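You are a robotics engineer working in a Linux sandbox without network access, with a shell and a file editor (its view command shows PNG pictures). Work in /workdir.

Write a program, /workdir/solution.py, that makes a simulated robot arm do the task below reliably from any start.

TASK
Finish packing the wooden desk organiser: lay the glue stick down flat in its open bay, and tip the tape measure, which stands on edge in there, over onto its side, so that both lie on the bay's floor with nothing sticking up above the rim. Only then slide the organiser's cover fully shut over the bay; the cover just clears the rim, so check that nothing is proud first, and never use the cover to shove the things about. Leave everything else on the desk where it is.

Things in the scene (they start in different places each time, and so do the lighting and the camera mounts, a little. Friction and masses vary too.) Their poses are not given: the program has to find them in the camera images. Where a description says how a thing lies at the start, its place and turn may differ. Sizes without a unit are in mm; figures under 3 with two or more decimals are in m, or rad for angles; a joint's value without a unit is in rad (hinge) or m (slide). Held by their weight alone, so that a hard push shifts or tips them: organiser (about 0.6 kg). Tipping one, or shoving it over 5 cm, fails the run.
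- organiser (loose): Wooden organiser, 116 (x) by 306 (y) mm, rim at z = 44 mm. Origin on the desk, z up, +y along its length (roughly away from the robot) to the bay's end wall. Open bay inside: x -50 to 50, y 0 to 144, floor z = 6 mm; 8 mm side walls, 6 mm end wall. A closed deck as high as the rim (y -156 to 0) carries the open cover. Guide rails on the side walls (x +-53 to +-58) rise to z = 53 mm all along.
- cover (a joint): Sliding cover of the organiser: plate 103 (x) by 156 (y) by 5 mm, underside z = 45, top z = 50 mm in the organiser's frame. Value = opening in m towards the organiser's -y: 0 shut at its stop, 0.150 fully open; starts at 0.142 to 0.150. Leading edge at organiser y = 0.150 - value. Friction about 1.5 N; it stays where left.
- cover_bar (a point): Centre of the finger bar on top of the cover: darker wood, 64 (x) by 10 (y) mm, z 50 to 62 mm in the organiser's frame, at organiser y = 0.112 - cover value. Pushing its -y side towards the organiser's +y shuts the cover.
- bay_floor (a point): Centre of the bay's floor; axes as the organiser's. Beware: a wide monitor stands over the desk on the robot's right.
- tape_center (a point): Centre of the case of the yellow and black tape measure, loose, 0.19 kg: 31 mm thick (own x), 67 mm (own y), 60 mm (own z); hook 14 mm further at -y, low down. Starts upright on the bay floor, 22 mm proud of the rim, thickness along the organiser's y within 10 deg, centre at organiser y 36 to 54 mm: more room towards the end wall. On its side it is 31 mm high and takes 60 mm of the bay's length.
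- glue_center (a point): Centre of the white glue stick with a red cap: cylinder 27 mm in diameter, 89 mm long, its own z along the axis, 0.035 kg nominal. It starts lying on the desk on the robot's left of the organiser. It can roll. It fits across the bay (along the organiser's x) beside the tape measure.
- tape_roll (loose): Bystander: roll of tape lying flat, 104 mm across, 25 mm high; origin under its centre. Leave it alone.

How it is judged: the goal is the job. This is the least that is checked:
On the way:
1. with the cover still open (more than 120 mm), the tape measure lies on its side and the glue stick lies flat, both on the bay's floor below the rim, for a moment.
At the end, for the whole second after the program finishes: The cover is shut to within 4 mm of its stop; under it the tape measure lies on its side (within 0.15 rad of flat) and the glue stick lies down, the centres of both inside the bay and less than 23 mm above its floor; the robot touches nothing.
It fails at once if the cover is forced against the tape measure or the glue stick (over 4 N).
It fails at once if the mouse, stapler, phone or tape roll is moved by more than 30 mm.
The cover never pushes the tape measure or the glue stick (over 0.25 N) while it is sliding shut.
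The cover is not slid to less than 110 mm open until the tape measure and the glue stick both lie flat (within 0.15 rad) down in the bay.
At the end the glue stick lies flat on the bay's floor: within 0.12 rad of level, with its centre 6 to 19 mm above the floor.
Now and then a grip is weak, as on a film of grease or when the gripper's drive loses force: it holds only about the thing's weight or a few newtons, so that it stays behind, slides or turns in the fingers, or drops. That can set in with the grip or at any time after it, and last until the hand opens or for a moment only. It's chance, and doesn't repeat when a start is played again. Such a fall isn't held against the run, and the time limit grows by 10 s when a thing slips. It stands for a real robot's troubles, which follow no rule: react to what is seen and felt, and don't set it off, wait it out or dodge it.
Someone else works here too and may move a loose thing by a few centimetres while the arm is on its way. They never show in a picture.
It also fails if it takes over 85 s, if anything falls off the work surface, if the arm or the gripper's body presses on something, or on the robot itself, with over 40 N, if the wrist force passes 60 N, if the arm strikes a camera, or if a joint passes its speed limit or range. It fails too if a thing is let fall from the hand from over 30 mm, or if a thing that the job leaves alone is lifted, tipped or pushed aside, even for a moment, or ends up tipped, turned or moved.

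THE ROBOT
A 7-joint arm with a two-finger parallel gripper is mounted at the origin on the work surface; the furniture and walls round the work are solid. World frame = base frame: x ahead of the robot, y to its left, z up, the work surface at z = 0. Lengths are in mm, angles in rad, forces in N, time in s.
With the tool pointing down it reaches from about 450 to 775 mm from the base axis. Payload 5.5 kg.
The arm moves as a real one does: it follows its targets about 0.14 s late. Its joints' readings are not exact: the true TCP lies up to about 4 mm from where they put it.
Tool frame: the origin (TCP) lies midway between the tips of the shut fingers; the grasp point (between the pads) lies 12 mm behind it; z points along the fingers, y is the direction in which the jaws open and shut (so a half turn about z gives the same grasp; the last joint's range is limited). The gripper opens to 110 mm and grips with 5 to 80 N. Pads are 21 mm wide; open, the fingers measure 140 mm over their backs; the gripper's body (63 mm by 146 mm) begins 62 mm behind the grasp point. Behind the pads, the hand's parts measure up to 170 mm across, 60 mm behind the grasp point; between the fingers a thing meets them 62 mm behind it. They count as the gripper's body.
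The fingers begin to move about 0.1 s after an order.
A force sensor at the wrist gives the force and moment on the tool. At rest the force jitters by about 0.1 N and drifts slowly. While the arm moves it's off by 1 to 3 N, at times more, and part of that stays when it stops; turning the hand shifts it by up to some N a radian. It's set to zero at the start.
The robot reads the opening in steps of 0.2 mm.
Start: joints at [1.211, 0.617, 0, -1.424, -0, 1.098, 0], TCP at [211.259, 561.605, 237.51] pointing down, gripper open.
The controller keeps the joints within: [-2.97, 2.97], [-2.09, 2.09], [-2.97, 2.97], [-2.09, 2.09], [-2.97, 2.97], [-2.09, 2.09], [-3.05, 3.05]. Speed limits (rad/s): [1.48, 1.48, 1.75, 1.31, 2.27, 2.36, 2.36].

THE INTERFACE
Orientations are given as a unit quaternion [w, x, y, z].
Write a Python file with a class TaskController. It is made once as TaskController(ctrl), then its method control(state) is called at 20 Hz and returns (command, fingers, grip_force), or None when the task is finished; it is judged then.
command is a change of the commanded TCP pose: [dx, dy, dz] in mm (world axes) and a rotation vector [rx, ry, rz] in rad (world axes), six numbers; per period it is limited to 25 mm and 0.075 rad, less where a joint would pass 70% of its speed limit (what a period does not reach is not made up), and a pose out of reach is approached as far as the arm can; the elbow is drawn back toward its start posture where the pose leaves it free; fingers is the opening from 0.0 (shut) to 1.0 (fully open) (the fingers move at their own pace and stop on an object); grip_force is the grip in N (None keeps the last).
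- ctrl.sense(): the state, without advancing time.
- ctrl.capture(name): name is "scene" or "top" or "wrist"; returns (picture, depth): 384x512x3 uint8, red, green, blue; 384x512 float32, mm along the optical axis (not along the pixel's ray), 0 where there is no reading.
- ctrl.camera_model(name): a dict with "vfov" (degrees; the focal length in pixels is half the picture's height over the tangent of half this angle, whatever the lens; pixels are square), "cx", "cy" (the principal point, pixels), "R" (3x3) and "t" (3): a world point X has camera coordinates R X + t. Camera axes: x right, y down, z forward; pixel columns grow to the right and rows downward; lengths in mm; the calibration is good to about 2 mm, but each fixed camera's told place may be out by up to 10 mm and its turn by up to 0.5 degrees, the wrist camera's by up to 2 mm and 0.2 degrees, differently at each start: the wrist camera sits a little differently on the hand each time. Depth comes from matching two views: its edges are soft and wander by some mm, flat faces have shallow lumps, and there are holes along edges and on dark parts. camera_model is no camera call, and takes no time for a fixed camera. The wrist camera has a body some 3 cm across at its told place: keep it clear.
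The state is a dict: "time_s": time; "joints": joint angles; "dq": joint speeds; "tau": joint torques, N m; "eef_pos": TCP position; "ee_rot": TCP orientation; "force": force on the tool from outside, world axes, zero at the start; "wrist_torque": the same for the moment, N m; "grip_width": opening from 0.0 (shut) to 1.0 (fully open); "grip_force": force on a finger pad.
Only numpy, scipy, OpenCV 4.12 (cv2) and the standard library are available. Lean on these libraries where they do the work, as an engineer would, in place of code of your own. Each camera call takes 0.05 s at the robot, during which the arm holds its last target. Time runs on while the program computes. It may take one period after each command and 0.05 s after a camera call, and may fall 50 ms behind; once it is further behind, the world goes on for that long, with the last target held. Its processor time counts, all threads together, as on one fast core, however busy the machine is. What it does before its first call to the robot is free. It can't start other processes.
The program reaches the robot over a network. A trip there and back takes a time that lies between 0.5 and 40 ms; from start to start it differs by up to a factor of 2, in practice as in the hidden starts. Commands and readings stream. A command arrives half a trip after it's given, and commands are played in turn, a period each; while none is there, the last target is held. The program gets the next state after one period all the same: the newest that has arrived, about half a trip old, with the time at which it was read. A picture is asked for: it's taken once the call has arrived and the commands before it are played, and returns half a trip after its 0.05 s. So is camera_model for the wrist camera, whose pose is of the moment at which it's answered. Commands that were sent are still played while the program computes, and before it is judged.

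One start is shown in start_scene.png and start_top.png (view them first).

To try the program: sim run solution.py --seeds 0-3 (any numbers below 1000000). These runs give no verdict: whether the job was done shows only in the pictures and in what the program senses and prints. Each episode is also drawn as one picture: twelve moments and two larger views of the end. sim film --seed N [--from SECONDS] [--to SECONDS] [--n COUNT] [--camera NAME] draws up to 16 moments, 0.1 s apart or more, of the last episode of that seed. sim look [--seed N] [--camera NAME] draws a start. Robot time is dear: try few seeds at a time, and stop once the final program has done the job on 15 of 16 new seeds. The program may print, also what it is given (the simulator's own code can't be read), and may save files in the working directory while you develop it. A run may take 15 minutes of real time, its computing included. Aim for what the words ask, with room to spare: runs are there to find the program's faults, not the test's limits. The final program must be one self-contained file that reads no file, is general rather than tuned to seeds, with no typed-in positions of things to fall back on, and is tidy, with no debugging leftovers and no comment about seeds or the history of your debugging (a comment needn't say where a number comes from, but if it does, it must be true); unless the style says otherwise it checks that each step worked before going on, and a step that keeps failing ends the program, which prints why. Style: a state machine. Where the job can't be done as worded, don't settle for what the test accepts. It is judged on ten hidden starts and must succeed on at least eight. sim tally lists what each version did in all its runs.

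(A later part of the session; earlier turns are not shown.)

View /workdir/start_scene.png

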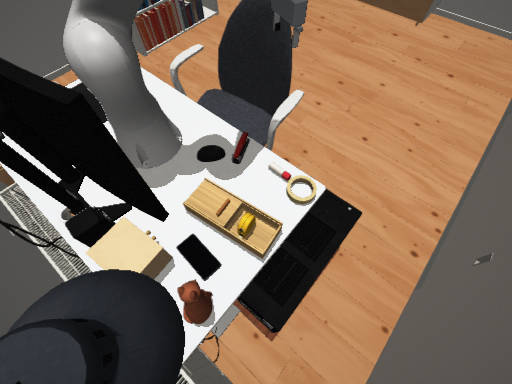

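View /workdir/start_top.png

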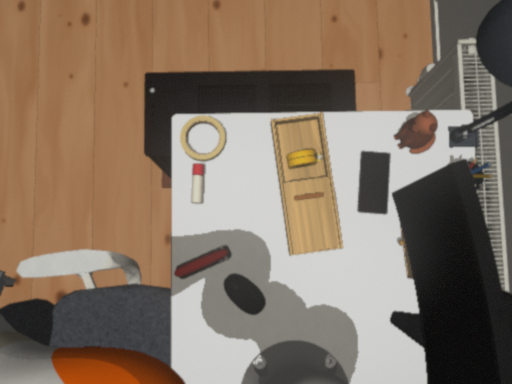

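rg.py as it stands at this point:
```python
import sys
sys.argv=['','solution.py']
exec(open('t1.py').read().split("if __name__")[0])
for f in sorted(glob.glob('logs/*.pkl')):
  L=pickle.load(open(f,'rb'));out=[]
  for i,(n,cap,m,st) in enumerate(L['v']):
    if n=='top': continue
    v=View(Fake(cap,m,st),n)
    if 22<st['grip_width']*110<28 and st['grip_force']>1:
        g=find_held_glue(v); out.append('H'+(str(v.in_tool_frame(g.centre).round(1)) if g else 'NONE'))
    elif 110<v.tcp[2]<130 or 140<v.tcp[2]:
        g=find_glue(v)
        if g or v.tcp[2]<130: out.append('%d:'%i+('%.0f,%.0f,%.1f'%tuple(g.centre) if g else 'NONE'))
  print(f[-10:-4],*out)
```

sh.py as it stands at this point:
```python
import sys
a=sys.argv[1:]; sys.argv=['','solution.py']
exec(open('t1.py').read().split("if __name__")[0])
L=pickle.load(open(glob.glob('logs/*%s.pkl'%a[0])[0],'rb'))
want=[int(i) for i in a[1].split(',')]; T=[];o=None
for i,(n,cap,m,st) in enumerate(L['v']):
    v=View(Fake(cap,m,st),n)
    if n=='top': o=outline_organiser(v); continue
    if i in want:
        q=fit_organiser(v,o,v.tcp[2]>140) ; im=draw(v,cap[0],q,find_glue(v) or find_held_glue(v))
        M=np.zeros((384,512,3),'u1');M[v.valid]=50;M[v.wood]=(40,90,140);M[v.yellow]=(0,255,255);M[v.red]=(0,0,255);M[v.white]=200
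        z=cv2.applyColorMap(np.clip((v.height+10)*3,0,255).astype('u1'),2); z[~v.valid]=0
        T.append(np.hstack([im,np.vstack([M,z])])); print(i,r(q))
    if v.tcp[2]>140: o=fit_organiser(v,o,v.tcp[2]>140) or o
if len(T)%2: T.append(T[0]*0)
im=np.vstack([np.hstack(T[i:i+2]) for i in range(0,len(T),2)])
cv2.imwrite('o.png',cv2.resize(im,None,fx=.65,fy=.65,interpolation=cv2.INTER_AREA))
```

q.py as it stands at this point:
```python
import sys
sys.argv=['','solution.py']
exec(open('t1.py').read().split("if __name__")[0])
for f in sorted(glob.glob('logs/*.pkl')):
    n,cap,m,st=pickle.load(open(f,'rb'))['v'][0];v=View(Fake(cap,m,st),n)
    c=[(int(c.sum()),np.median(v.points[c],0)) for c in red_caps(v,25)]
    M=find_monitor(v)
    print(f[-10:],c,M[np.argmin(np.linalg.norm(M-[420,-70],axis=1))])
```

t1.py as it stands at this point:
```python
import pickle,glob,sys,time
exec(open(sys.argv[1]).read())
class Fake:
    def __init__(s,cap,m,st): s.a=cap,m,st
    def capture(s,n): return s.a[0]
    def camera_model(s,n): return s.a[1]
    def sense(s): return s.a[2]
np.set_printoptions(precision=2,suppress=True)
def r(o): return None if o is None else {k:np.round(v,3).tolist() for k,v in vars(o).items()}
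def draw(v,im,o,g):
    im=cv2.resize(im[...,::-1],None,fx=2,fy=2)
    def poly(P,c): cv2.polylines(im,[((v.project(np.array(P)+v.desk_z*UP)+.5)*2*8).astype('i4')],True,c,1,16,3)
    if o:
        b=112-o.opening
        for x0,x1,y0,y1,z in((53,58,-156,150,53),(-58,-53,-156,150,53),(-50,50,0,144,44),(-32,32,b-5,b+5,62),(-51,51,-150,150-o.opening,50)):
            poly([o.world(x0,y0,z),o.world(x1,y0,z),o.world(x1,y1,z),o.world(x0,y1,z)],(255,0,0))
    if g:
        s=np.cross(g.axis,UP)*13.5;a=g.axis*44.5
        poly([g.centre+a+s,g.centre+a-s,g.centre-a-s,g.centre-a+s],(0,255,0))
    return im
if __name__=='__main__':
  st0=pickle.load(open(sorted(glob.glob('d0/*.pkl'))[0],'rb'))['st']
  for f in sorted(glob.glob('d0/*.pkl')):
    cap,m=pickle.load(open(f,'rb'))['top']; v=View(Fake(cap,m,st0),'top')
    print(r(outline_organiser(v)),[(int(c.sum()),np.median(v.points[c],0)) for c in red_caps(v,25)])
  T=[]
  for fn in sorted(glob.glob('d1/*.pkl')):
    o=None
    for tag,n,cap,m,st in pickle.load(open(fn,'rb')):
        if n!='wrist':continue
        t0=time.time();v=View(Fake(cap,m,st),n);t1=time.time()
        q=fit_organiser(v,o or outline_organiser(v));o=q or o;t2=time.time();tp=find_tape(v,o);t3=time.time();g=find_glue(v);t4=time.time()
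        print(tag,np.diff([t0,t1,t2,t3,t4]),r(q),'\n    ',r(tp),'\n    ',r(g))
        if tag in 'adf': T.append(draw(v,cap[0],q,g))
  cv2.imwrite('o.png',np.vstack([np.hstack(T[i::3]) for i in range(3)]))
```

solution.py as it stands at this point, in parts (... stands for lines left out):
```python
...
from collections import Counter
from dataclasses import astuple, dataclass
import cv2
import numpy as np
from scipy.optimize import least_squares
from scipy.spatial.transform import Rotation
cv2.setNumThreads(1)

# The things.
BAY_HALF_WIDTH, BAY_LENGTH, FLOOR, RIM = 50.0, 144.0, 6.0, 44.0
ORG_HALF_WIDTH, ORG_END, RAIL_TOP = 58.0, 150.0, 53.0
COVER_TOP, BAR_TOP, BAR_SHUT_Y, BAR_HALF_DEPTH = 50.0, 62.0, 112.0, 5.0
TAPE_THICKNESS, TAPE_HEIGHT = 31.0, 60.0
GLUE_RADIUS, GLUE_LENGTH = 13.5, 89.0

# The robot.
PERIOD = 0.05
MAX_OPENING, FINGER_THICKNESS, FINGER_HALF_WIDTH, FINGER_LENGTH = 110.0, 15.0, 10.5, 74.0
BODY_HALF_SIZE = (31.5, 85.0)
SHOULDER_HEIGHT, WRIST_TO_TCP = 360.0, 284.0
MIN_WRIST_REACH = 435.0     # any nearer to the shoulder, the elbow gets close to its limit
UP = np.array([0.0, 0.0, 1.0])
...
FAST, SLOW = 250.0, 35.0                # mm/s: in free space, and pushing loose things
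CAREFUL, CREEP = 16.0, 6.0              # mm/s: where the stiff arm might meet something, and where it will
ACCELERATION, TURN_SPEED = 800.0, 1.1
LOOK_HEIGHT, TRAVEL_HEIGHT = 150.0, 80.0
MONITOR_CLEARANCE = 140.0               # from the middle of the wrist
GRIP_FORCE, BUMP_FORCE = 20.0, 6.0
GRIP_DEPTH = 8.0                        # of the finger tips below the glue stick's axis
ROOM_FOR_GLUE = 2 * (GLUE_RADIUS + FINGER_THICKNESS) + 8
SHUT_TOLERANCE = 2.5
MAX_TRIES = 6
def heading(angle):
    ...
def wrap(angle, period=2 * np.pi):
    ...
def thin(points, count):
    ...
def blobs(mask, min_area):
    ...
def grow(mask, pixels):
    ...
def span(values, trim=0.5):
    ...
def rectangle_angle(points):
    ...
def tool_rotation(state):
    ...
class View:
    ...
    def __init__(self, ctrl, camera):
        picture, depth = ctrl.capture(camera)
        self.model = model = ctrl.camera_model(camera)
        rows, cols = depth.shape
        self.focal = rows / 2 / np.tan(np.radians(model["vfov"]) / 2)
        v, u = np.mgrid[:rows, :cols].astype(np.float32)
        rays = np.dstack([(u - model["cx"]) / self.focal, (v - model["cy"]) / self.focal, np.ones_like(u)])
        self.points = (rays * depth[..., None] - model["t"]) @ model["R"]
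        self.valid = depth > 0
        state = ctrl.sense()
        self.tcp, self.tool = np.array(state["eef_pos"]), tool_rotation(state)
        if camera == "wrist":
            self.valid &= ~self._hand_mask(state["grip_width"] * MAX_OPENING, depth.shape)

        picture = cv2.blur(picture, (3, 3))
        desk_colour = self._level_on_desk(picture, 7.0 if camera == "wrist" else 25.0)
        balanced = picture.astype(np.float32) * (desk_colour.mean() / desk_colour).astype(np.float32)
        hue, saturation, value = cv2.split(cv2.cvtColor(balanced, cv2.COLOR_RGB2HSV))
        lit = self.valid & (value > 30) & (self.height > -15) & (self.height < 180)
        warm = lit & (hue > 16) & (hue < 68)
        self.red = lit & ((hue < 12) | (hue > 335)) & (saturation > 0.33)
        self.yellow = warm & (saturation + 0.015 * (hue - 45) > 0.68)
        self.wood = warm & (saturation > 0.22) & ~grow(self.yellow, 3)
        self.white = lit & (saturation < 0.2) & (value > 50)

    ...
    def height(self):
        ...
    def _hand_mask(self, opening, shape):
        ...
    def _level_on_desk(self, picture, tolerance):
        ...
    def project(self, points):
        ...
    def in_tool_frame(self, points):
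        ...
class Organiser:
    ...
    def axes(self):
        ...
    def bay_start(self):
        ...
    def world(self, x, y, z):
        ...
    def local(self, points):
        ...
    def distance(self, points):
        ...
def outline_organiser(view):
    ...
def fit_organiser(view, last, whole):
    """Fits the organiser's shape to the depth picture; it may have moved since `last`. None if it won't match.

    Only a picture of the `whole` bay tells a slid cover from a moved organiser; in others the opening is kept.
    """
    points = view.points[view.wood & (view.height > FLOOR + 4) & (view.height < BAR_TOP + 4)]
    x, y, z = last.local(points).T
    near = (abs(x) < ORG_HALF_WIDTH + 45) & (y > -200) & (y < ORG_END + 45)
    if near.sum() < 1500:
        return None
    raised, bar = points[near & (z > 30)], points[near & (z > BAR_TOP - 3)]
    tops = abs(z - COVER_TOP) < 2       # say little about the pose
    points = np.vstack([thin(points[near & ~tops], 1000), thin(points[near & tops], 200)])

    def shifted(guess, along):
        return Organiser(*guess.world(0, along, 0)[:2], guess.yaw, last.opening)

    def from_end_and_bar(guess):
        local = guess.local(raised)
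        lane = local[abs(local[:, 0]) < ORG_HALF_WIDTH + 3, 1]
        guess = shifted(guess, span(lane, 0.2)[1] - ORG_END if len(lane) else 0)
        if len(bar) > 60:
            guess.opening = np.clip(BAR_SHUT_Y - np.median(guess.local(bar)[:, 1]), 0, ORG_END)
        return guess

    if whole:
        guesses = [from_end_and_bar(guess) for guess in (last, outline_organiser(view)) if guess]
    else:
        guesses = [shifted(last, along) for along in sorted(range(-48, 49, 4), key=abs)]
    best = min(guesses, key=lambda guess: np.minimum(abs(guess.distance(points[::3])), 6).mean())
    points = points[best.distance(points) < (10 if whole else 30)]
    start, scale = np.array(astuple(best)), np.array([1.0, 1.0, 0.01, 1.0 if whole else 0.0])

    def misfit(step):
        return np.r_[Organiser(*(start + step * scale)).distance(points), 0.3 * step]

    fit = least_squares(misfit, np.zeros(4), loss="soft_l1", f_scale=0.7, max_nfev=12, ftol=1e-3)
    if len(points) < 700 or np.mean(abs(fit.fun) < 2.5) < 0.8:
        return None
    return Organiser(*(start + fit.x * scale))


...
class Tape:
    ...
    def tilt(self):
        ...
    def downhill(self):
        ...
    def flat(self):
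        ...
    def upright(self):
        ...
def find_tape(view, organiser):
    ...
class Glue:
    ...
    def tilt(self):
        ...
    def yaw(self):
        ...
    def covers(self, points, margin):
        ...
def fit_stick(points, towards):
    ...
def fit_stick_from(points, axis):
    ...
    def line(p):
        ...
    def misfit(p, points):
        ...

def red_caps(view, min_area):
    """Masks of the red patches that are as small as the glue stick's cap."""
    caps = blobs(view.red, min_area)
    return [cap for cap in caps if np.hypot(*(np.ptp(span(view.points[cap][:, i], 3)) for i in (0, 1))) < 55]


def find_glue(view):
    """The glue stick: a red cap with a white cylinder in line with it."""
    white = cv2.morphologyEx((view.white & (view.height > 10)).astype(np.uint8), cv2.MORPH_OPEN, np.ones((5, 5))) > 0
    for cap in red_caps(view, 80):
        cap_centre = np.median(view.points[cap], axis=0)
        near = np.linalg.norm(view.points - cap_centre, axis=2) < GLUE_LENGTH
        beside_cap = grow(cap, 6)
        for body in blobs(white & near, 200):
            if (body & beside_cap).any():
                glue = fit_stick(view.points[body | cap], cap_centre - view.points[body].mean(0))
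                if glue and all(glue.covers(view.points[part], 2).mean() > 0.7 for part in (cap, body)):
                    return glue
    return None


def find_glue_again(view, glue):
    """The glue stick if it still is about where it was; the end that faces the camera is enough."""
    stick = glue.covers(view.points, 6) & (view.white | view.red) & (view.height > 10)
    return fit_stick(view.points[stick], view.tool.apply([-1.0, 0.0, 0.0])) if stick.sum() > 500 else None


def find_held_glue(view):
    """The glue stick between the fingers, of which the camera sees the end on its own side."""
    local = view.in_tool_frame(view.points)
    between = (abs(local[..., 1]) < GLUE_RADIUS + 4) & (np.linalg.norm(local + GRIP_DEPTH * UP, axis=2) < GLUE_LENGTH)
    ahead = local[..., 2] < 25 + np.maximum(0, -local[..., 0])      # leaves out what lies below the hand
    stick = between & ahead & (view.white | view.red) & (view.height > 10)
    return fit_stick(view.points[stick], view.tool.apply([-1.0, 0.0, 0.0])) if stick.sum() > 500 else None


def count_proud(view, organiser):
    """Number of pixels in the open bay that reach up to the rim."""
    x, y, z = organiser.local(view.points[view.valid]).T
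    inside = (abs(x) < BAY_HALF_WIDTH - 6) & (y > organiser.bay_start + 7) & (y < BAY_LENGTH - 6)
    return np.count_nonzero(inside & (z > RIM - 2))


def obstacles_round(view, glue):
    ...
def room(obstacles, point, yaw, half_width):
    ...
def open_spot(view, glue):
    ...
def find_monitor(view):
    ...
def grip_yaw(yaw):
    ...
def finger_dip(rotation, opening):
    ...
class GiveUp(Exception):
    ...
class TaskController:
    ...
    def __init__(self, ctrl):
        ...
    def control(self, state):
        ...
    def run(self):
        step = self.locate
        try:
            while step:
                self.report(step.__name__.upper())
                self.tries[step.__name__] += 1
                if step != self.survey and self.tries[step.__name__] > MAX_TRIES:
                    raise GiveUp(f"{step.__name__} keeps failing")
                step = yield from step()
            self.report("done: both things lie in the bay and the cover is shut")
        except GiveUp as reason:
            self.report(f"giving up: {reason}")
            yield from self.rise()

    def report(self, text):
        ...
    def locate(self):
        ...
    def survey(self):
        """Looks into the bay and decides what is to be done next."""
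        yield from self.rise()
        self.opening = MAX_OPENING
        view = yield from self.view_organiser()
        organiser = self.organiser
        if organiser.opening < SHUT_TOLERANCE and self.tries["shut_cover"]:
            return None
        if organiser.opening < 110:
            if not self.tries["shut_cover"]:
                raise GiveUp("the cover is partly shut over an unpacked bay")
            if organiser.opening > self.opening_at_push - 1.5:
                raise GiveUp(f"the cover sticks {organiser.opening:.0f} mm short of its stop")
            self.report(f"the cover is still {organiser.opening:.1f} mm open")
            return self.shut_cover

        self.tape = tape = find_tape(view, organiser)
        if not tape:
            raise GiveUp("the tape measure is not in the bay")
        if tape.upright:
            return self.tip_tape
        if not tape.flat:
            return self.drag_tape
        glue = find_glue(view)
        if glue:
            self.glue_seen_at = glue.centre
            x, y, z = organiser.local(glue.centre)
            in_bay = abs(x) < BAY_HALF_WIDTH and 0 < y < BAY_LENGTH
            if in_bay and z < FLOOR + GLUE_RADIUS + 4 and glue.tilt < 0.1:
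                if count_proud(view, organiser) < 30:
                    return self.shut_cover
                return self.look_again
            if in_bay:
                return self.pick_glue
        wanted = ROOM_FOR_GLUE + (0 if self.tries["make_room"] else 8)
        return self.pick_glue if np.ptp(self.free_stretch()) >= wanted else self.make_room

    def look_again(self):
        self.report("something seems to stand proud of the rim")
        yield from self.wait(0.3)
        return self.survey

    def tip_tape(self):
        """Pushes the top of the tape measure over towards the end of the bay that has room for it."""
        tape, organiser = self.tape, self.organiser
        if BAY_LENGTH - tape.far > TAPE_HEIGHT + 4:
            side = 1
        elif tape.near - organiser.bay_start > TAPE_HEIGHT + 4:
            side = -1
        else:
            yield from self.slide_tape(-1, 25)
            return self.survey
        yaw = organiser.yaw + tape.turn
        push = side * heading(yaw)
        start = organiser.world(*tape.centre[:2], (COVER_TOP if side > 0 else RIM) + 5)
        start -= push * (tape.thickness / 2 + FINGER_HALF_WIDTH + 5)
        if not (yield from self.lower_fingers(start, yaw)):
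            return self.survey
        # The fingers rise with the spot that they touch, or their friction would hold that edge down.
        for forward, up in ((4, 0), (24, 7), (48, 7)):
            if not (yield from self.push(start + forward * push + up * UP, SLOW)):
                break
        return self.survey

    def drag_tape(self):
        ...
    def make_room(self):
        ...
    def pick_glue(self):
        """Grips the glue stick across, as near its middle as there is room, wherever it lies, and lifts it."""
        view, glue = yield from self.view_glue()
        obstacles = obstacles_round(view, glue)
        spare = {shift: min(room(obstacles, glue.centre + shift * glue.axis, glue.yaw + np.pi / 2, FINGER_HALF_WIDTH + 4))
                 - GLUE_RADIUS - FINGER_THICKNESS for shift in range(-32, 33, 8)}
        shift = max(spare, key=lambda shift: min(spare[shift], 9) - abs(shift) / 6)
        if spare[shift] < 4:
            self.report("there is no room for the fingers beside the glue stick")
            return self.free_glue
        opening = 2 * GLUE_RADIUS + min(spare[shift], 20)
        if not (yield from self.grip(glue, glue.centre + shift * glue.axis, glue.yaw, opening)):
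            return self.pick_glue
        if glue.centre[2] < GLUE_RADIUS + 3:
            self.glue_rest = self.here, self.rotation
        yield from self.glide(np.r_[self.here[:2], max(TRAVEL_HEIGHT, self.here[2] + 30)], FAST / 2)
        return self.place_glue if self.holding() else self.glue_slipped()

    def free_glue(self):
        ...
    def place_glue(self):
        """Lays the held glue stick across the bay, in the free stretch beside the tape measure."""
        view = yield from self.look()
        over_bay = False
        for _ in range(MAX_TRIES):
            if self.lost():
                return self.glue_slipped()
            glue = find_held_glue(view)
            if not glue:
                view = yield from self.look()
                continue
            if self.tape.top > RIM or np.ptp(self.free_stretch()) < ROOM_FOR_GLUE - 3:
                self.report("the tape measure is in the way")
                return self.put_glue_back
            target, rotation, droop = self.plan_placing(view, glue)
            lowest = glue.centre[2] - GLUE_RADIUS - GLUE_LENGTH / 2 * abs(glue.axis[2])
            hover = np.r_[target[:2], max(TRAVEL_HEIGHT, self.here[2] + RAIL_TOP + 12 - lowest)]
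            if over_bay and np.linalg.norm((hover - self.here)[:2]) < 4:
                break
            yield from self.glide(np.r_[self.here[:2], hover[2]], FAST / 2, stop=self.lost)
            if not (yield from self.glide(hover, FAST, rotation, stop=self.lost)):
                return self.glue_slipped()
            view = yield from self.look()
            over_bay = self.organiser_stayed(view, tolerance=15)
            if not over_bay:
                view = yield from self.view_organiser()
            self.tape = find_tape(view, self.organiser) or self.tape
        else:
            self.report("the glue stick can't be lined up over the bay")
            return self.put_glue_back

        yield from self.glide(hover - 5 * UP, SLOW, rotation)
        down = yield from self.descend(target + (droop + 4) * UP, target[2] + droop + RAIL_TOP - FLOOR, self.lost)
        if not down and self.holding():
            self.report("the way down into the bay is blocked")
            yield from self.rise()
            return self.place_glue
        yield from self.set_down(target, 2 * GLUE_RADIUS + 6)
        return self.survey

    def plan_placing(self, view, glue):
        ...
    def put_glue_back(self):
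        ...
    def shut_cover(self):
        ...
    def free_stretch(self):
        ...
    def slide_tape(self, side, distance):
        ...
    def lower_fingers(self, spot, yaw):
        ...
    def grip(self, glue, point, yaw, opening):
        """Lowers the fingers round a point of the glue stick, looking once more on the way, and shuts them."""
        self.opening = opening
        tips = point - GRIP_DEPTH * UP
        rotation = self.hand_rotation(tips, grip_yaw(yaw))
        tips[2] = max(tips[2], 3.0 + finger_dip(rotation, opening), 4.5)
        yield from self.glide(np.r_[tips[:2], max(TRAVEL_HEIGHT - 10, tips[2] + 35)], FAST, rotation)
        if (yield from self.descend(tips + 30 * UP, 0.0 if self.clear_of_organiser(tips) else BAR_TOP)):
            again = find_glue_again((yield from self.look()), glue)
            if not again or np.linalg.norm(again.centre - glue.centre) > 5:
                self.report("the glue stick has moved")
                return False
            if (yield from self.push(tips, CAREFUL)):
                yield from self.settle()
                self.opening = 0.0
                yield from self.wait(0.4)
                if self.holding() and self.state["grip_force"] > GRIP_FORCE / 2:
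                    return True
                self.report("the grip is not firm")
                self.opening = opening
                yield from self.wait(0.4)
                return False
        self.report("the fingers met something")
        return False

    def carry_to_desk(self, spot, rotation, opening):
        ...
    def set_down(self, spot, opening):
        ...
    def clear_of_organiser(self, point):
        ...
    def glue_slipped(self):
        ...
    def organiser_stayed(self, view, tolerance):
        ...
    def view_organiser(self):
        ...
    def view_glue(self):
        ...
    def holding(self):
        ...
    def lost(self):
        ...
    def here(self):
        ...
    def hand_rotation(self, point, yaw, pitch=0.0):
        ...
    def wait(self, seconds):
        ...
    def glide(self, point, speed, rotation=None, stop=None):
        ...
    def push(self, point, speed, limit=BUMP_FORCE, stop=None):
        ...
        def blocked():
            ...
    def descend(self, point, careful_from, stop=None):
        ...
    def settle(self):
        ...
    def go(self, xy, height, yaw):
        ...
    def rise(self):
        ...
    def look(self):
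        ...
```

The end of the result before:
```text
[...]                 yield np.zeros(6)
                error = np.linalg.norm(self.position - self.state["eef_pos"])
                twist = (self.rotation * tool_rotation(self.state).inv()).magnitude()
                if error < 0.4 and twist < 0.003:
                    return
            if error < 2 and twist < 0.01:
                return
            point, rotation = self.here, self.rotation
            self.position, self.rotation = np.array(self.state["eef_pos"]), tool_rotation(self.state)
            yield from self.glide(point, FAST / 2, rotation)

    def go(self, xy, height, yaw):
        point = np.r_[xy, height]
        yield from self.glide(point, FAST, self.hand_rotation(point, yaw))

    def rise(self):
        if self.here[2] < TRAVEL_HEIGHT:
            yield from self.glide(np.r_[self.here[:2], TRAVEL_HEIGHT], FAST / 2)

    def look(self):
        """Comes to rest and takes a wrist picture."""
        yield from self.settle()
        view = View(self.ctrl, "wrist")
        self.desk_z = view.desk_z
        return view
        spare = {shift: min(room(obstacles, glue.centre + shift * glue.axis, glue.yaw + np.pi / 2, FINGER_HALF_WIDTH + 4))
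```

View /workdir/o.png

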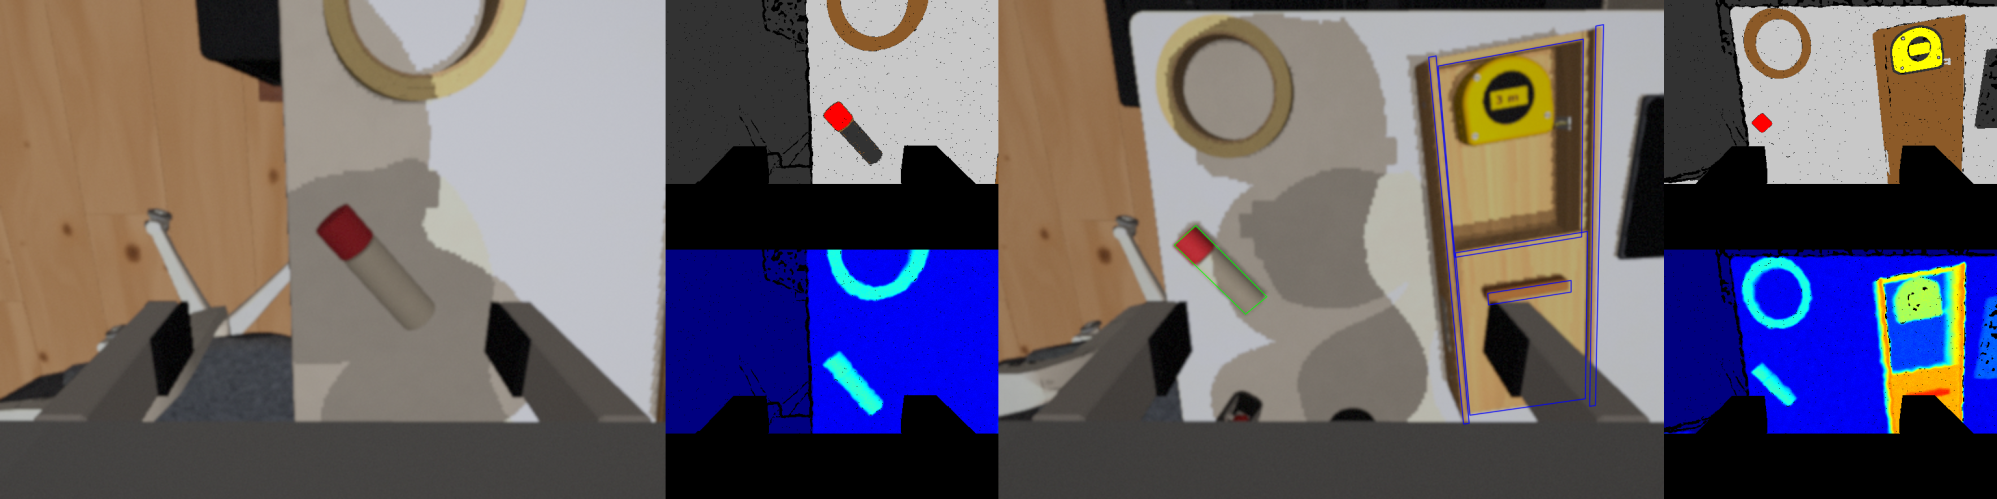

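```bash
cd /workdir; python3 - <<'E'
exec(open('ed.py').read())
import re
sub("        self.white = lit & (saturation < 0.2) & (value > 50)\n","        self.tint = np.where(lit & (value > 45), saturation, 1.0)       # low on white things\n")
rep('def find_glue(view)','def find_glue_again','''def find_glue(view):
    """The glue stick: a red cap with a white cylinder in line with it."""
    for cap in red_caps(view, 80):
        cap_centre = np.median(view.points[cap], axis=0)
        near = (np.linalg.norm(view.points - cap_centre, axis=2) < GLUE_LENGTH) & (view.height > 10)
        beside_cap = grow(cap, 6)
        for tint in WHITE_TINTS:
            white = cv2.morphologyEx((near & (view.tint < tint)).astype(np.uint8), cv2.MORPH_OPEN, np.ones((5, 5)))
            for body in blobs(white, 200):
                if (body & beside_cap).any():
                    glue = fit_stick(view.points[body | cap], cap_centre - view.points[body].mean(0))
                    if glue and all(glue.covers(view.points[part], 2).mean() > 0.7 for part in (cap, body)):
                        return glue
    return None


def fit_near_end(view, region):
    """The glue stick in a known region of a close picture; the end on the camera's side is enough."""
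    for tint in WHITE_TINTS:
        stick = region & ((view.tint < tint) | view.red) & (view.height > 10)
        glue = stick.sum() > 500 and fit_stick(view.points[stick], view.tool.apply([-1.0, 0.0, 0.0]))
        if glue:
            return glue
    return None


''')
rep('def find_glue_again','def find_held_glue','')
rep('    """The glue stick between the fingers','def count_proud','''    local = view.in_tool_frame(view.points)
    between = (abs(local[..., 1]) < GLUE_RADIUS + 4) & (np.linalg.norm(local, axis=2) < GLUE_LENGTH)
    in_reach = local[..., 2] < 25 + np.maximum(0, -local[..., 0])       # leaves out what lies below the hand
    return fit_near_end(view, between & in_reach)


''')
sub('''            again = find_glue_again((yield from self.look()), glue)
''','''            view = yield from self.look()
            again = fit_near_end(view, glue.covers(view.points, 6))
''')
sub("GLUE_RADIUS, GLUE_LENGTH = 13.5, 89.0\n","GLUE_RADIUS, GLUE_LENGTH = 13.5, 89.0\nWHITE_TINTS = (0.27, 0.18, 0.38)    # saturation limits to try for its body: shadows tint it, glare pales the wood\n")
rep("        spare = {shift:","        shift = max(spare",'''        spare = {}
        for shift in range(-32, 33, 8):
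            beside = room(obstacles, glue.centre + shift * glue.axis, glue.yaw + np.pi / 2, FINGER_HALF_WIDTH + 4)
            spare[shift] = min(beside) - GLUE_RADIUS - FINGER_THICKNESS
''')
sub('''        start = organiser.world(*tape.centre[:2], (COVER_TOP if side > 0 else RIM) + 5)
        start -= push * (tape.thickness / 2 + FINGER_HALF_WIDTH + 5)
''','''        start = organiser.world(*tape.centre[:2], (COVER_TOP if side > 0 else RIM) + 4.5)
        start -= push * (tape.thickness / 2 + FINGER_HALF_WIDTH + 5)
        start[2] += finger_dip(self.hand_rotation(start, yaw), 0.0)
''')
s=re.sub(r'self\.opening(?!_)',lambda m:'self.jaws',s[s.index('class TaskController'):]).join([s[:s.index('class TaskController')],''])
sub('''                if count_proud(view, organiser) < 30:
                    return self.shut_cover
                return self.look_again
''','''                if count_proud(view, organiser) > 30:
                    return self.look_again
                self.report(f"nothing is proud: tape measure up to {tape.top:.0f} mm at {tape.tilt:.2f} rad, "
                            f"glue stick up to {z + GLUE_RADIUS:.0f} mm at {glue.tilt:.2f} rad")
                return self.shut_cover
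''')
sub('''            self.report("done: both things lie in the bay and the cover is shut")''','''            self.report(f"done: the cover is shut to {max(0.0, self.organiser.opening):.1f} mm")''')
sub("        self.jaws = MAX_OPENING\n        self.desk_z","        self.jaws = MAX_OPENING         # the ordered opening of the fingers\n        self.desk_z")
sub('''    def look_again(self):
''','''    def look_again(self):
        """Keeps the cover open while anything is seen above the rim."""
''')
save()
t=open('dbg.py').read().replace('find_glue_again','fit_near_end'); open('dbg.py','w').write(t)
t=open('sh.py').read().replace('M[v.white]','M[v.tint<.27]'); open('sh.py','w').write(t)
E
python3 rg.py > after2.txt; grep NONE after2.txt | cut -c1-150; python3 - <<'E'
import re,numpy as np
w=0
for a,b in zip(open('after.txt'),open('after2.txt')):
    A=dict(re.findall(r' (\d+):([-\d.,]+)',a));B=dict(re.findall(r' (\d+):([-\d.,]+)',b))
    for k in set(A)|set(B):
        if k not in A or k not in B: print(a[:6],k,A.get(k),B.get(k)); continue
        d=np.abs(np.array(eval(A[k]))-eval(B[k])).max()
        if d>1.5: print(a[:6],k,A[k],B[k])
    H=np.array([[float(x) for x in h.split()] for h in re.findall(r'H\[(.*?)\]',b)]); w=np.maximum(w,abs(H+[0,0,8]).max(0))
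print(w)
E
cat > q.py <<'E'
import sys
sys.argv=['','solution.py'];FR=[]
exec(open('t1.py').read().split("if __name__")[0].replace("open(sys.argv[1]).read()","open(sys.argv[1]).read().replace('    if len(points) < 700','    FR.append((len(points),np.mean(abs(fit.fun)<2.5)))\\n    if len(points) < 700')"))
R={True:[],False:[]};TT=[]
for f in sorted(glob.glob('logs/*.pkl')):
  for i,(n,cap,m,st) in enumerate(pickle.load(open(f,'rb'))['v']):
    v=View(Fake(cap,m,st),n)
    if n=='top': o=outline_organiser(v); continue
    if abs(o.local(v.tcp)[0])>25 or 100<v.tcp[2]<140 or v.tcp[2]<70: continue
    w=bool(v.tcp[2]>140);FR.clear();q=fit_organiser(v,o,w)
    if FR:R[w].append((round(FR[0][1],2),FR[0][0],f[-10:-4],i))
    if w and q:
        o=q;t=find_tape(v,o)
        if t and t.top<45: TT.append((t.top,t.tilt))
for w in R: print(w,len(R[w]),sorted(R[w])[:6],min(r[1] for r in R[w]))
print(np.max(TT,0))
E
python3 q.py; awk 'length>120' solution.py; python3 -m pyflakes solution.py 2>&1 | head
```

```text
545380 1:440,238,12.3 3:441,238,12.6 5:441,238,12.5 6:441,239,12.6 H[-0.1 -1.6 -7.9] 10:NONE 11:463,172,12.4 12:463,173,12.6 H[-2.  -1.3 -8.2] H[-2.  
268338 19 None 619,-259,13.7
846889 6 None 434,214,12.3
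[2.  2.4 0.9]
True 192 [(np.float64(0.92), 1099, '858816', 11), (np.float64(0.94), 1086, '858816', 17), (np.float64(0.94), 1204, '024511', 10), (np.float64(0.94), 1220, '846889', 15), (np.float64(0.95), 1178, '105443', 10), (np.float64(0.95), 1189, '564617', 10)] 1086
False 148 [(np.float64(0.83), 1109, '858816', 16), (np.float64(0.87), 1108, '858816', 12), (np.float64(0.93), 1211, '112134', 21), (np.float64(0.93), 1213, '586578', 12), (np.float64(0.93), 1221, '024511', 13), (np.float64(0.93), 1230, '024511', 11)] 1068
[38.16  0.03]
```

```bash
cd /workdir; python3 - <<'E'
exec(open('ed.py').read())
sub("((hue < 12) | (hue > 335))","((hue < 8) | (hue > 335))")
sub('''                    if glue and all(glue.covers(view.points[part], 2).mean() > 0.7 for part in (cap, body)):
                        return glue
    return None
''','''                    if glue and looks_like_glue(glue, view.points[cap], view.points[body]):
                        return glue
    return None


def looks_like_glue(glue, cap, body):
    """Whether cap and body both lie on the fitted cylinder, each as long as it should be."""
    return (glue.covers(cap, 2).mean() > 0.7 and glue.covers(body, 2).mean() > 0.7
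            and np.ptp(span(cap @ glue.axis)) > 12 and np.ptp(span(body @ glue.axis)) > 40)
''')
sub("< 2.5) < 0.8:","< 2.5) < 0.72:")
save()
E
python3 rg.py > after3.txt; python3 - <<'E'
import re,numpy as np
for a,b in zip(open('after2.txt'),open('after3.txt')):
    A=dict(re.findall(r' (\d+):([-\d.,]+)',a));B=dict(re.findall(r' (\d+):([-\d.,]+)',b))
    for k in set(A)|set(B):
        if k not in A or k not in B: print(a[:6],k,A.get(k),B.get(k))
E
grep -c NONE after3.txt
sim run solution.py --seeds 100-107 > f1.txt; grep -v -E 'SURVEY|LOCATE|printed|drawn' f1.txt | cut -c1-220
```

```text
268338 19 619,-259,13.7 None
564617 5 459,159,11.4 None
564617 1 461,160,12.5 None
564617 3 460,160,11.5 None
328256 5 414,196,11.9 None
328256 1 413,196,12.4 None
328256 3 414,196,11.6 None
590974 5 441,238,12.5 None
590974 1 440,238,12.3 None
590974 3 441,238,12.6 None
627538 1 397,213,12.7 None
913917 5 414,206,11.9 None
913917 1 413,206,12.3 None
913917 3 413,206,12.3 None
913917 7 414,206,12.1 None
545380 5 441,238,12.5 None
545380 1 440,238,12.3 None
589821 1 397,213,12.7 None
1
seed 100: ran (39.78 s, 0.22 s of it while the program computed)
  peaks (forces smoothed over 0.04 s; joint_speed as a share of its limit): {'wrist_N': 2.69, 'joint_speed': 0.46}
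      3.2 s  TIP_TAPE
      8.0 s  MAKE_ROOM
     14.8 s  PICK_GLUE
     20.7 s  PLACE_GLUE
     30.5 s  nothing is proud: tape measure up to 38 mm at 0.01 rad, glue stick up to 32 mm at 0.01 rad
     30.5 s  SHUT_COVER
     38.4 s  done: the cover is shut to 0.3 mm
seed 101: ran (40.61 s, 0.38 s of it while the program computed)
  peaks (forces smoothed over 0.04 s; joint_speed as a share of its limit): {'wrist_N': 2.61, 'joint_speed': 0.49}
      3.2 s  TIP_TAPE
      8.1 s  MAKE_ROOM
     14.8 s  PICK_GLUE
     21.0 s  PLACE_GLUE
     31.0 s  nothing is proud: tape measure up to 38 mm at 0.01 rad, glue stick up to 32 mm at 0.01 rad
     31.0 s  SHUT_COVER
     39.3 s  done: the cover is shut to 0.3 mm
seed 102: ran (40.85 s, 0.23 s of it while the program computed)
  peaks (forces smoothed over 0.04 s; joint_speed as a share of its limit): {'wrist_N': 2.91, 'joint_speed': 0.53}; upsets: ['glue_stick was moved 26 mm at 1.3 s']
      3.1 s  TIP_TAPE
      8.0 s  MAKE_ROOM
     14.9 s  PICK_GLUE
     22.0 s  PLACE_GLUE
     31.6 s  nothing is proud: tape measure up to 38 mm at 0.01 rad, glue stick up to 32 mm at 0.01 rad
     31.6 s  SHUT_COVER
     39.5 s  done: the cover is shut to 0.5 mm
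seed 103: ran (40.75 s, 0.17 s of it while the program computed)
  peaks (forces smoothed over 0.04 s; joint_speed as a share of its limit): {'wrist_N': 2.98, 'joint_speed': 0.5}; upsets: ['glue_stick was moved 18 mm at 1.4 s']
      3.4 s  TIP_TAPE
      8.2 s  MAKE_ROOM
     15.0 s  PICK_GLUE
     21.5 s  PLACE_GLUE
     31.4 s  nothing is proud: tape measure up to 38 mm at 0.01 rad, glue stick up to 32 mm at 0.01 rad
     31.4 s  SHUT_COVER
     39.4 s  done: the cover is shut to 0.3 mm
seed 104: ran (40.39 s, 0.25 s of it while the program computed)
  peaks (forces smoothed over 0.04 s; joint_speed as a share of its limit): {'wrist_N': 2.86, 'joint_speed': 0.53}
      3.5 s  TIP_TAPE
      8.3 s  MAKE_ROOM
     15.0 s  PICK_GLUE
     21.5 s  PLACE_GLUE
     31.2 s  nothing is proud: tape measure up to 38 mm at 0.00 rad, glue stick up to 32 mm at 0.01 rad
     31.2 s  SHUT_COVER
     39.0 s  done: the cover is shut to 0.4 mm
seed 105: ran (39.86 s, 0.17 s of it while the program computed)
  peaks (forces smoothed over 0.04 s; joint_speed as a share of its limit): {'wrist_N': 3.05, 'joint_speed': 0.54}; upsets: ['glue_stick was moved 29 mm at 1.8 s']
      3.1 s  TIP_TAPE
      8.0 s  MAKE_ROOM
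     15.0 s  PICK_GLUE
     21.3 s  PLACE_GLUE
     30.7 s  nothing is proud: tape measure up to 38 mm at 0.00 rad, glue stick up to 32 mm at 0.00 rad
     30.7 s  SHUT_COVER
     38.5 s  done: the cover is shut to 0.3 mm
seed 106: ran (41.31 s, 0.1 s of it while the program computed)
  peaks (forces smoothed over 0.04 s; joint_speed as a share of its limit): {'wrist_N': 2.85, 'joint_speed': 0.46}
      3.1 s  TIP_TAPE
      7.9 s  MAKE_ROOM
     15.0 s  PICK_GLUE
     22.1 s  PLACE_GLUE
     32.0 s  nothing is proud: tape measure up to 38 mm at 0.01 rad, glue stick up to 32 mm at 0.00 rad
     32.0 s  SHUT_COVER
     40.0 s  done: the cover is shut to 0.4 mm
seed 107: ran (41.56 s, 0.27 s of it while the program computed)
  peaks (forces smoothed over 0.04 s; joint_speed as a share of its limit): {'wrist_N': 2.87, 'joint_speed': 0.5}
      3.5 s  TIP_TAPE
      8.3 s  MAKE_ROOM
     15.5 s  PICK_GLUE
     22.1 s  PLACE_GLUE
     32.3 s  nothing is proud: tape measure up to 38 mm at 0.00 rad, glue stick up to 32 mm at 0.01 rad
     32.3 s  SHUT_COVER
     40.2 s  done: the cover is shut to 0.5 mm
8 run
```

```bash
cd /workdir; sim run solution.py --seeds 108-115 > f2.txt; grep -v -E 'SURVEY|LOCATE|printed|drawn|TIP_|MAKE_|SHUT_' f2.txt | cut -c1-220; python3 - <<'E'
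import cv2,glob,numpy as np
T=[]
for s in range(100,116):
    im=cv2.imread(sorted(glob.glob(f'pics/film_*_{s}.png'))[-1]); T.append(cv2.resize(im[675:,:600],(480,360),interpolation=3))
cv2.imwrite('o.png',np.vstack([np.hstack(T[i:i+4]) for i in range(0,16,4)]))
E
sim tally solution.py | tail -8
```

View /workdir/o.png

```text
seed 108: ran (41.56 s, 0.17 s of it while the program computed)
  peaks (forces smoothed over 0.04 s; joint_speed as a share of its limit): {'wrist_N': 2.88, 'joint_speed': 0.53}; upsets: ['glue_stick was moved 27 mm at 1.2 s']
     15.5 s  PICK_GLUE
     22.1 s  PLACE_GLUE
     32.0 s  nothing is proud: tape measure up to 38 mm at 0.02 rad, glue stick up to 32 mm at 0.01 rad
     40.2 s  done: the cover is shut to 0.3 mm
seed 109: ran (41.01 s, 0.12 s of it while the program computed)
  peaks (forces smoothed over 0.04 s; joint_speed as a share of its limit): {'wrist_N': 2.74, 'joint_speed': 0.53}
     15.3 s  PICK_GLUE
     21.9 s  PLACE_GLUE
     31.8 s  nothing is proud: tape measure up to 38 mm at 0.01 rad, glue stick up to 32 mm at 0.01 rad
     39.7 s  done: the cover is shut to 0.6 mm
seed 110: ran (40.72 s, 0.1 s of it while the program computed)
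  peaks (forces smoothed over 0.04 s; joint_speed as a share of its limit): {'wrist_N': 2.55, 'joint_speed': 0.47}
     15.3 s  PICK_GLUE
     21.3 s  PLACE_GLUE
     31.2 s  nothing is proud: tape measure up to 38 mm at 0.00 rad, glue stick up to 32 mm at 0.01 rad
     39.4 s  done: the cover is shut to 0.5 mm
seed 111: ran (40.54 s, 0.2 s of it while the program computed)
  peaks (forces smoothed over 0.04 s; joint_speed as a share of its limit): {'wrist_N': 2.88, 'joint_speed': 0.5}
     15.2 s  PICK_GLUE
     21.4 s  PLACE_GLUE
     31.2 s  nothing is proud: tape measure up to 38 mm at 0.01 rad, glue stick up to 32 mm at 0.01 rad
     39.2 s  done: the cover is shut to 0.3 mm
seed 112: ran (40.37 s, 0.28 s of it while the program computed)
  peaks (forces smoothed over 0.04 s; joint_speed as a share of its limit): {'wrist_N': 2.8, 'joint_speed': 0.48}
     15.1 s  PICK_GLUE
     21.9 s  PLACE_GLUE
     31.1 s  nothing is proud: tape measure up to 38 mm at 0.01 rad, glue stick up to 32 mm at 0.01 rad
     39.0 s  done: the cover is shut to 0.6 mm
seed 113: ran (40.05 s, 0.16 s of it while the program computed)
  peaks (forces smoothed over 0.04 s; joint_speed as a share of its limit): {'wrist_N': 2.61, 'joint_speed': 0.49}
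     14.8 s  PICK_GLUE
     21.1 s  PLACE_GLUE
     31.2 s  nothing is proud: tape measure up to 38 mm at 0.01 rad, glue stick up to 32 mm at 0.01 rad
     38.7 s  done: the cover is shut to 0.9 mm
seed 114: ran (41.37 s, 0.21 s of it while the program computed)
  peaks (forces smoothed over 0.04 s; joint_speed as a share of its limit): {'wrist_N': 2.7, 'joint_speed': 0.48}
     15.1 s  PICK_GLUE
     21.8 s  PLACE_GLUE
     32.1 s  nothing is proud: tape measure up to 38 mm at 0.01 rad, glue stick up to 32 mm at 0.01 rad
     40.0 s  done: the cover is shut to 0.9 mm
seed 115: ran (40.41 s, 0.28 s of it while the program computed)
  peaks (forces smoothed over 0.04 s; joint_speed as a share of its limit): {'wrist_N': 2.88, 'joint_speed': 0.51}
     15.3 s  PICK_GLUE
     21.7 s  PLACE_GLUE
     31.6 s  nothing is proud: tape measure up to 38 mm at 0.01 rad, glue stick up to 32 mm at 0.01 rad
     39.1 s  done: the cover is shut to 0.6 mm
8 run
version 19, dev_32.py: 1 runs, on seeds 32; peak wrist force 3 N, highest fall 0 mm, largest shift of a thing to be left alone 1 mm
version 20, dev_30.py: 1 runs, on seeds 30; peak wrist force 3 N, highest fall 55 mm, largest shift of a thing to be left alone 0 mm
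version 21, dev_31.py: 1 runs, on seeds 31; peak wrist force 3 N, highest fall 14 mm, largest shift of a thing to be left alone 4 mm
version 22, dev_41.py: 1 runs, on seeds 41; peak wrist force 4 N, highest fall 20 mm, largest shift of a thing to be left alone 0 mm
version 23, dev_43.py: 1 runs, on seeds 43; peak wrist force 3 N, highest fall 0 mm, largest shift of a thing to be left alone 0 mm
version 24, dev_42.py: 1 runs, on seeds 42; peak wrist force 33 N, highest fall 1 mm, largest shift of a thing to be left alone 0 mm
version 25, dev_40.py: 1 runs, on seeds 40; peak wrist force 9 N, highest fall 30 mm, largest shift of a thing to be left alone 0 mm
version 26, solution.py as it stands: 16 runs, on seeds 100-115; peak wrist force 3 N, highest fall 0 mm, largest shift of a thing to be left alone 0 mm
```

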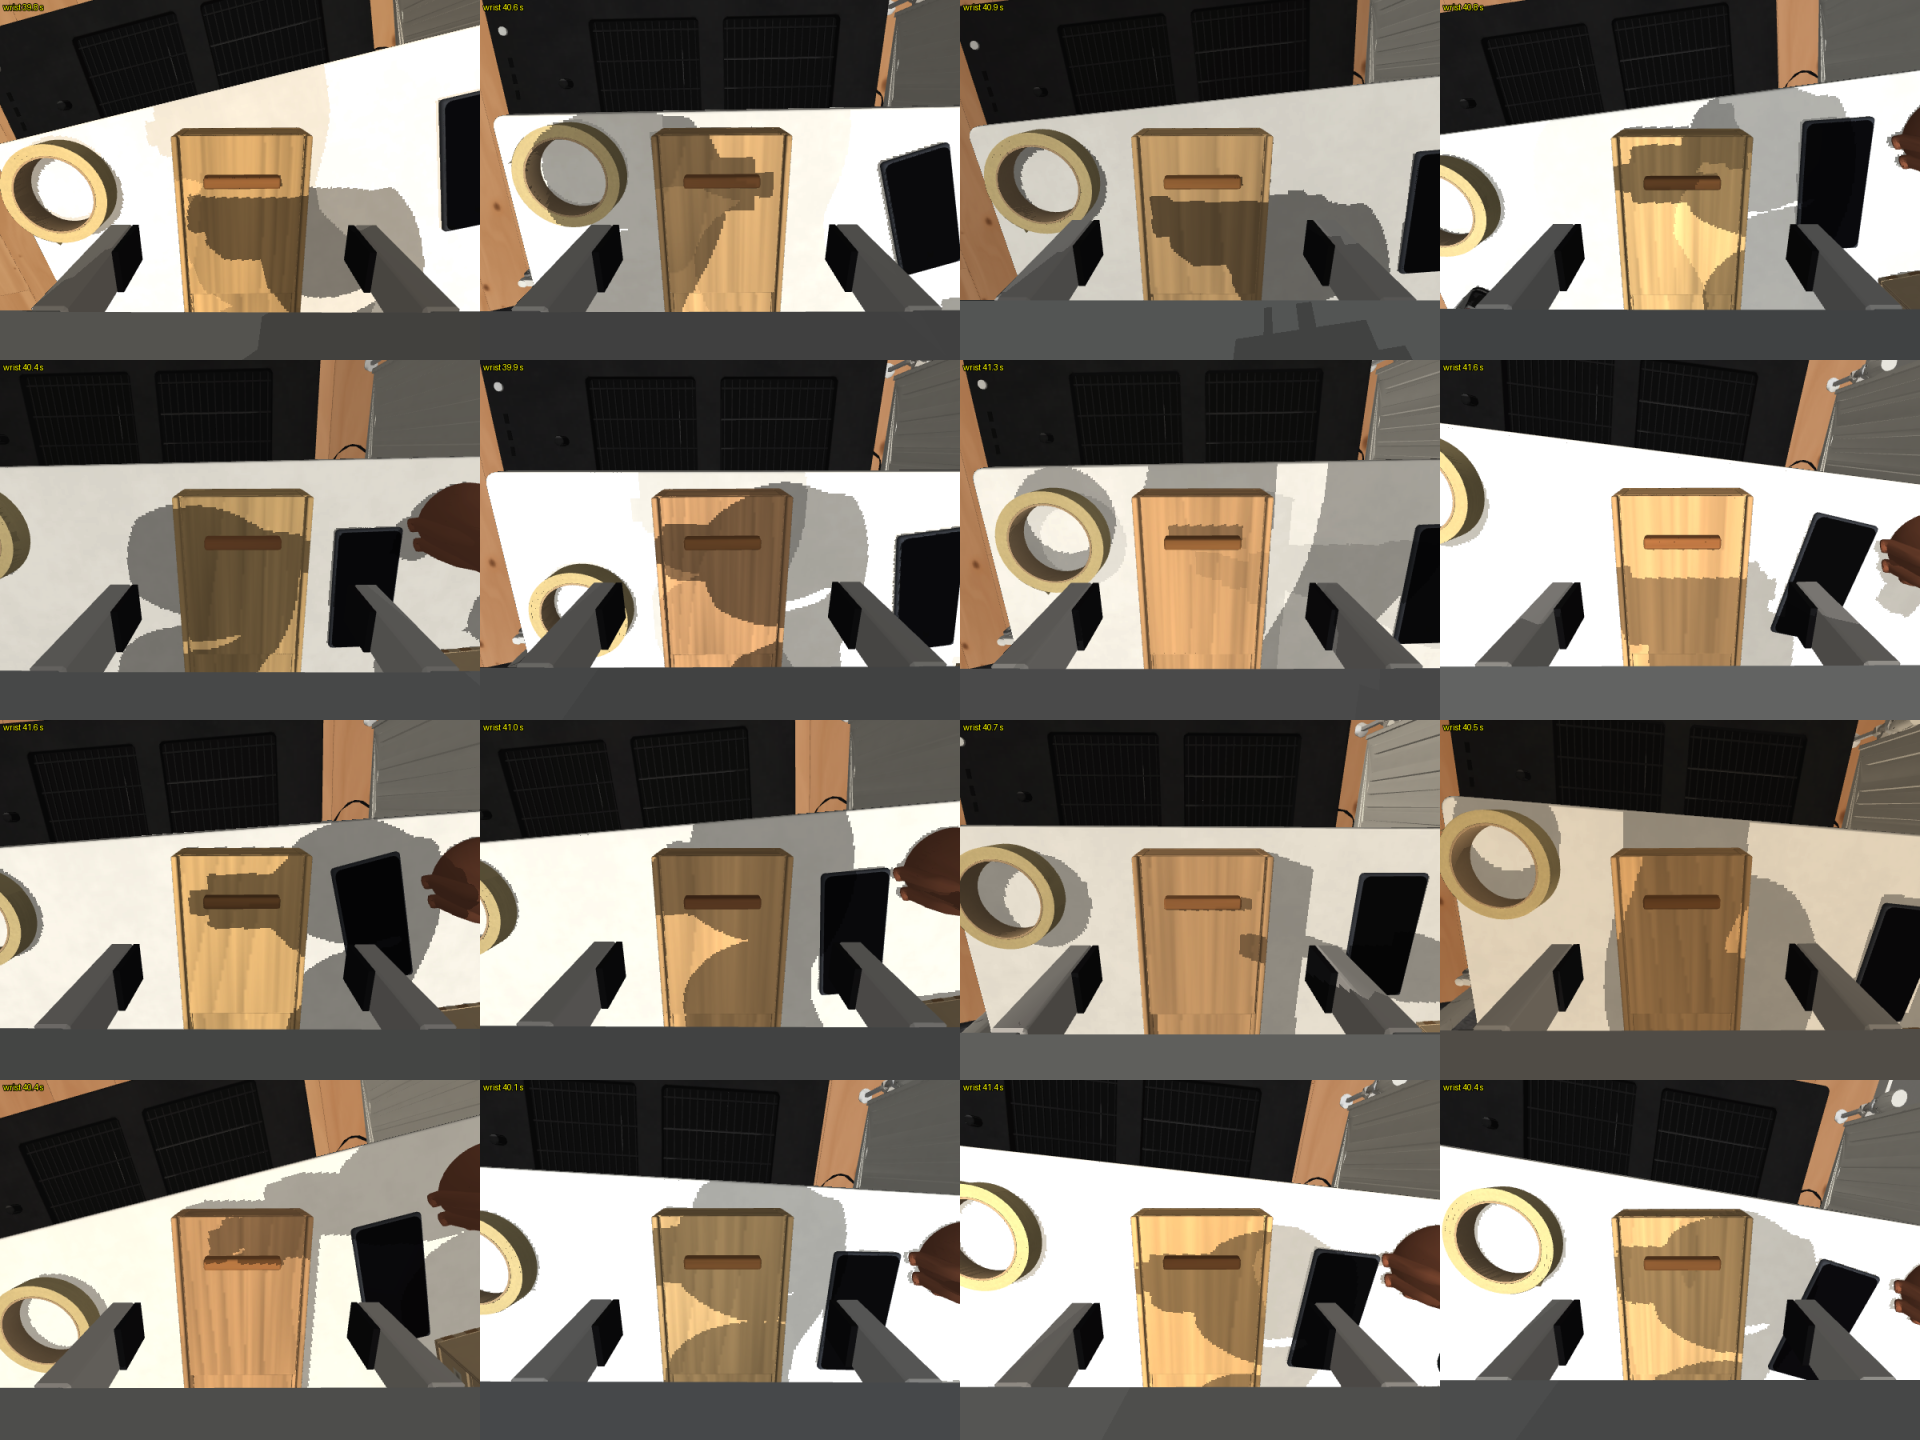

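```bash
cd /workdir; sim tally | cut -c1-190; grep -c 'was moved' f1.txt f2.txt; grep -n -i -E 'seed|debug|open\(|pickle' solution.py; mkdir -p dev && mv *.txt *.sh d0 d1 logs o*.png dev/ && for f in *.py; do [ $f = solution.py ] || mv $f dev/; done; ls; wc -l solution.py
```

```text
versions 1-14: 40 runs
version 15, dev_31.py: 1 runs, on seeds 31; peak wrist force 2 N, highest fall 20 mm, largest shift of a thing to be left alone 4 mm
version 16, dev_34.py: 1 runs, on seeds 34; peak wrist force 3 N, highest fall 0 mm, largest shift of a thing to be left alone 0 mm
version 17, dev_33.py: 1 runs, on seeds 33; peak wrist force 5 N, highest fall 0 mm, largest shift of a thing to be left alone 0 mm
version 18, dev_35.py: 1 runs, on seeds 35; peak wrist force 3 N, highest fall 0 mm, largest shift of a thing to be left alone 0 mm
version 19, dev_32.py: 1 runs, on seeds 32; peak wrist force 3 N, highest fall 0 mm, largest shift of a thing to be left alone 1 mm
version 20, dev_30.py: 1 runs, on seeds 30; peak wrist force 3 N, highest fall 55 mm, largest shift of a thing to be left alone 0 mm
version 21, dev_31.py: 1 runs, on seeds 31; peak wrist force 3 N, highest fall 14 mm, largest shift of a thing to be left alone 4 mm
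version 22, dev_41.py: 1 runs, on seeds 41; peak wrist force 4 N, highest fall 20 mm, largest shift of a thing to be left alone 0 mm
version 23, dev_43.py: 1 runs, on seeds 43; peak wrist force 3 N, highest fall 0 mm, largest shift of a thing to be left alone 0 mm
version 24, dev_42.py: 1 runs, on seeds 42; peak wrist force 33 N, highest fall 1 mm, largest shift of a thing to be left alone 0 mm
version 25, dev_40.py: 1 runs, on seeds 40; peak wrist force 9 N, highest fall 30 mm, largest shift of a thing to be left alone 0 mm
version 26, solution.py as it stands: 16 runs, on seeds 100-115; peak wrist force 3 N, highest fall 0 mm, largest shift of a thing to be left alone 0 mm
f1.txt:3
f2.txt:1
dev
pics
solution.py
start_scene.png
start_top.png
958 solution.py
```

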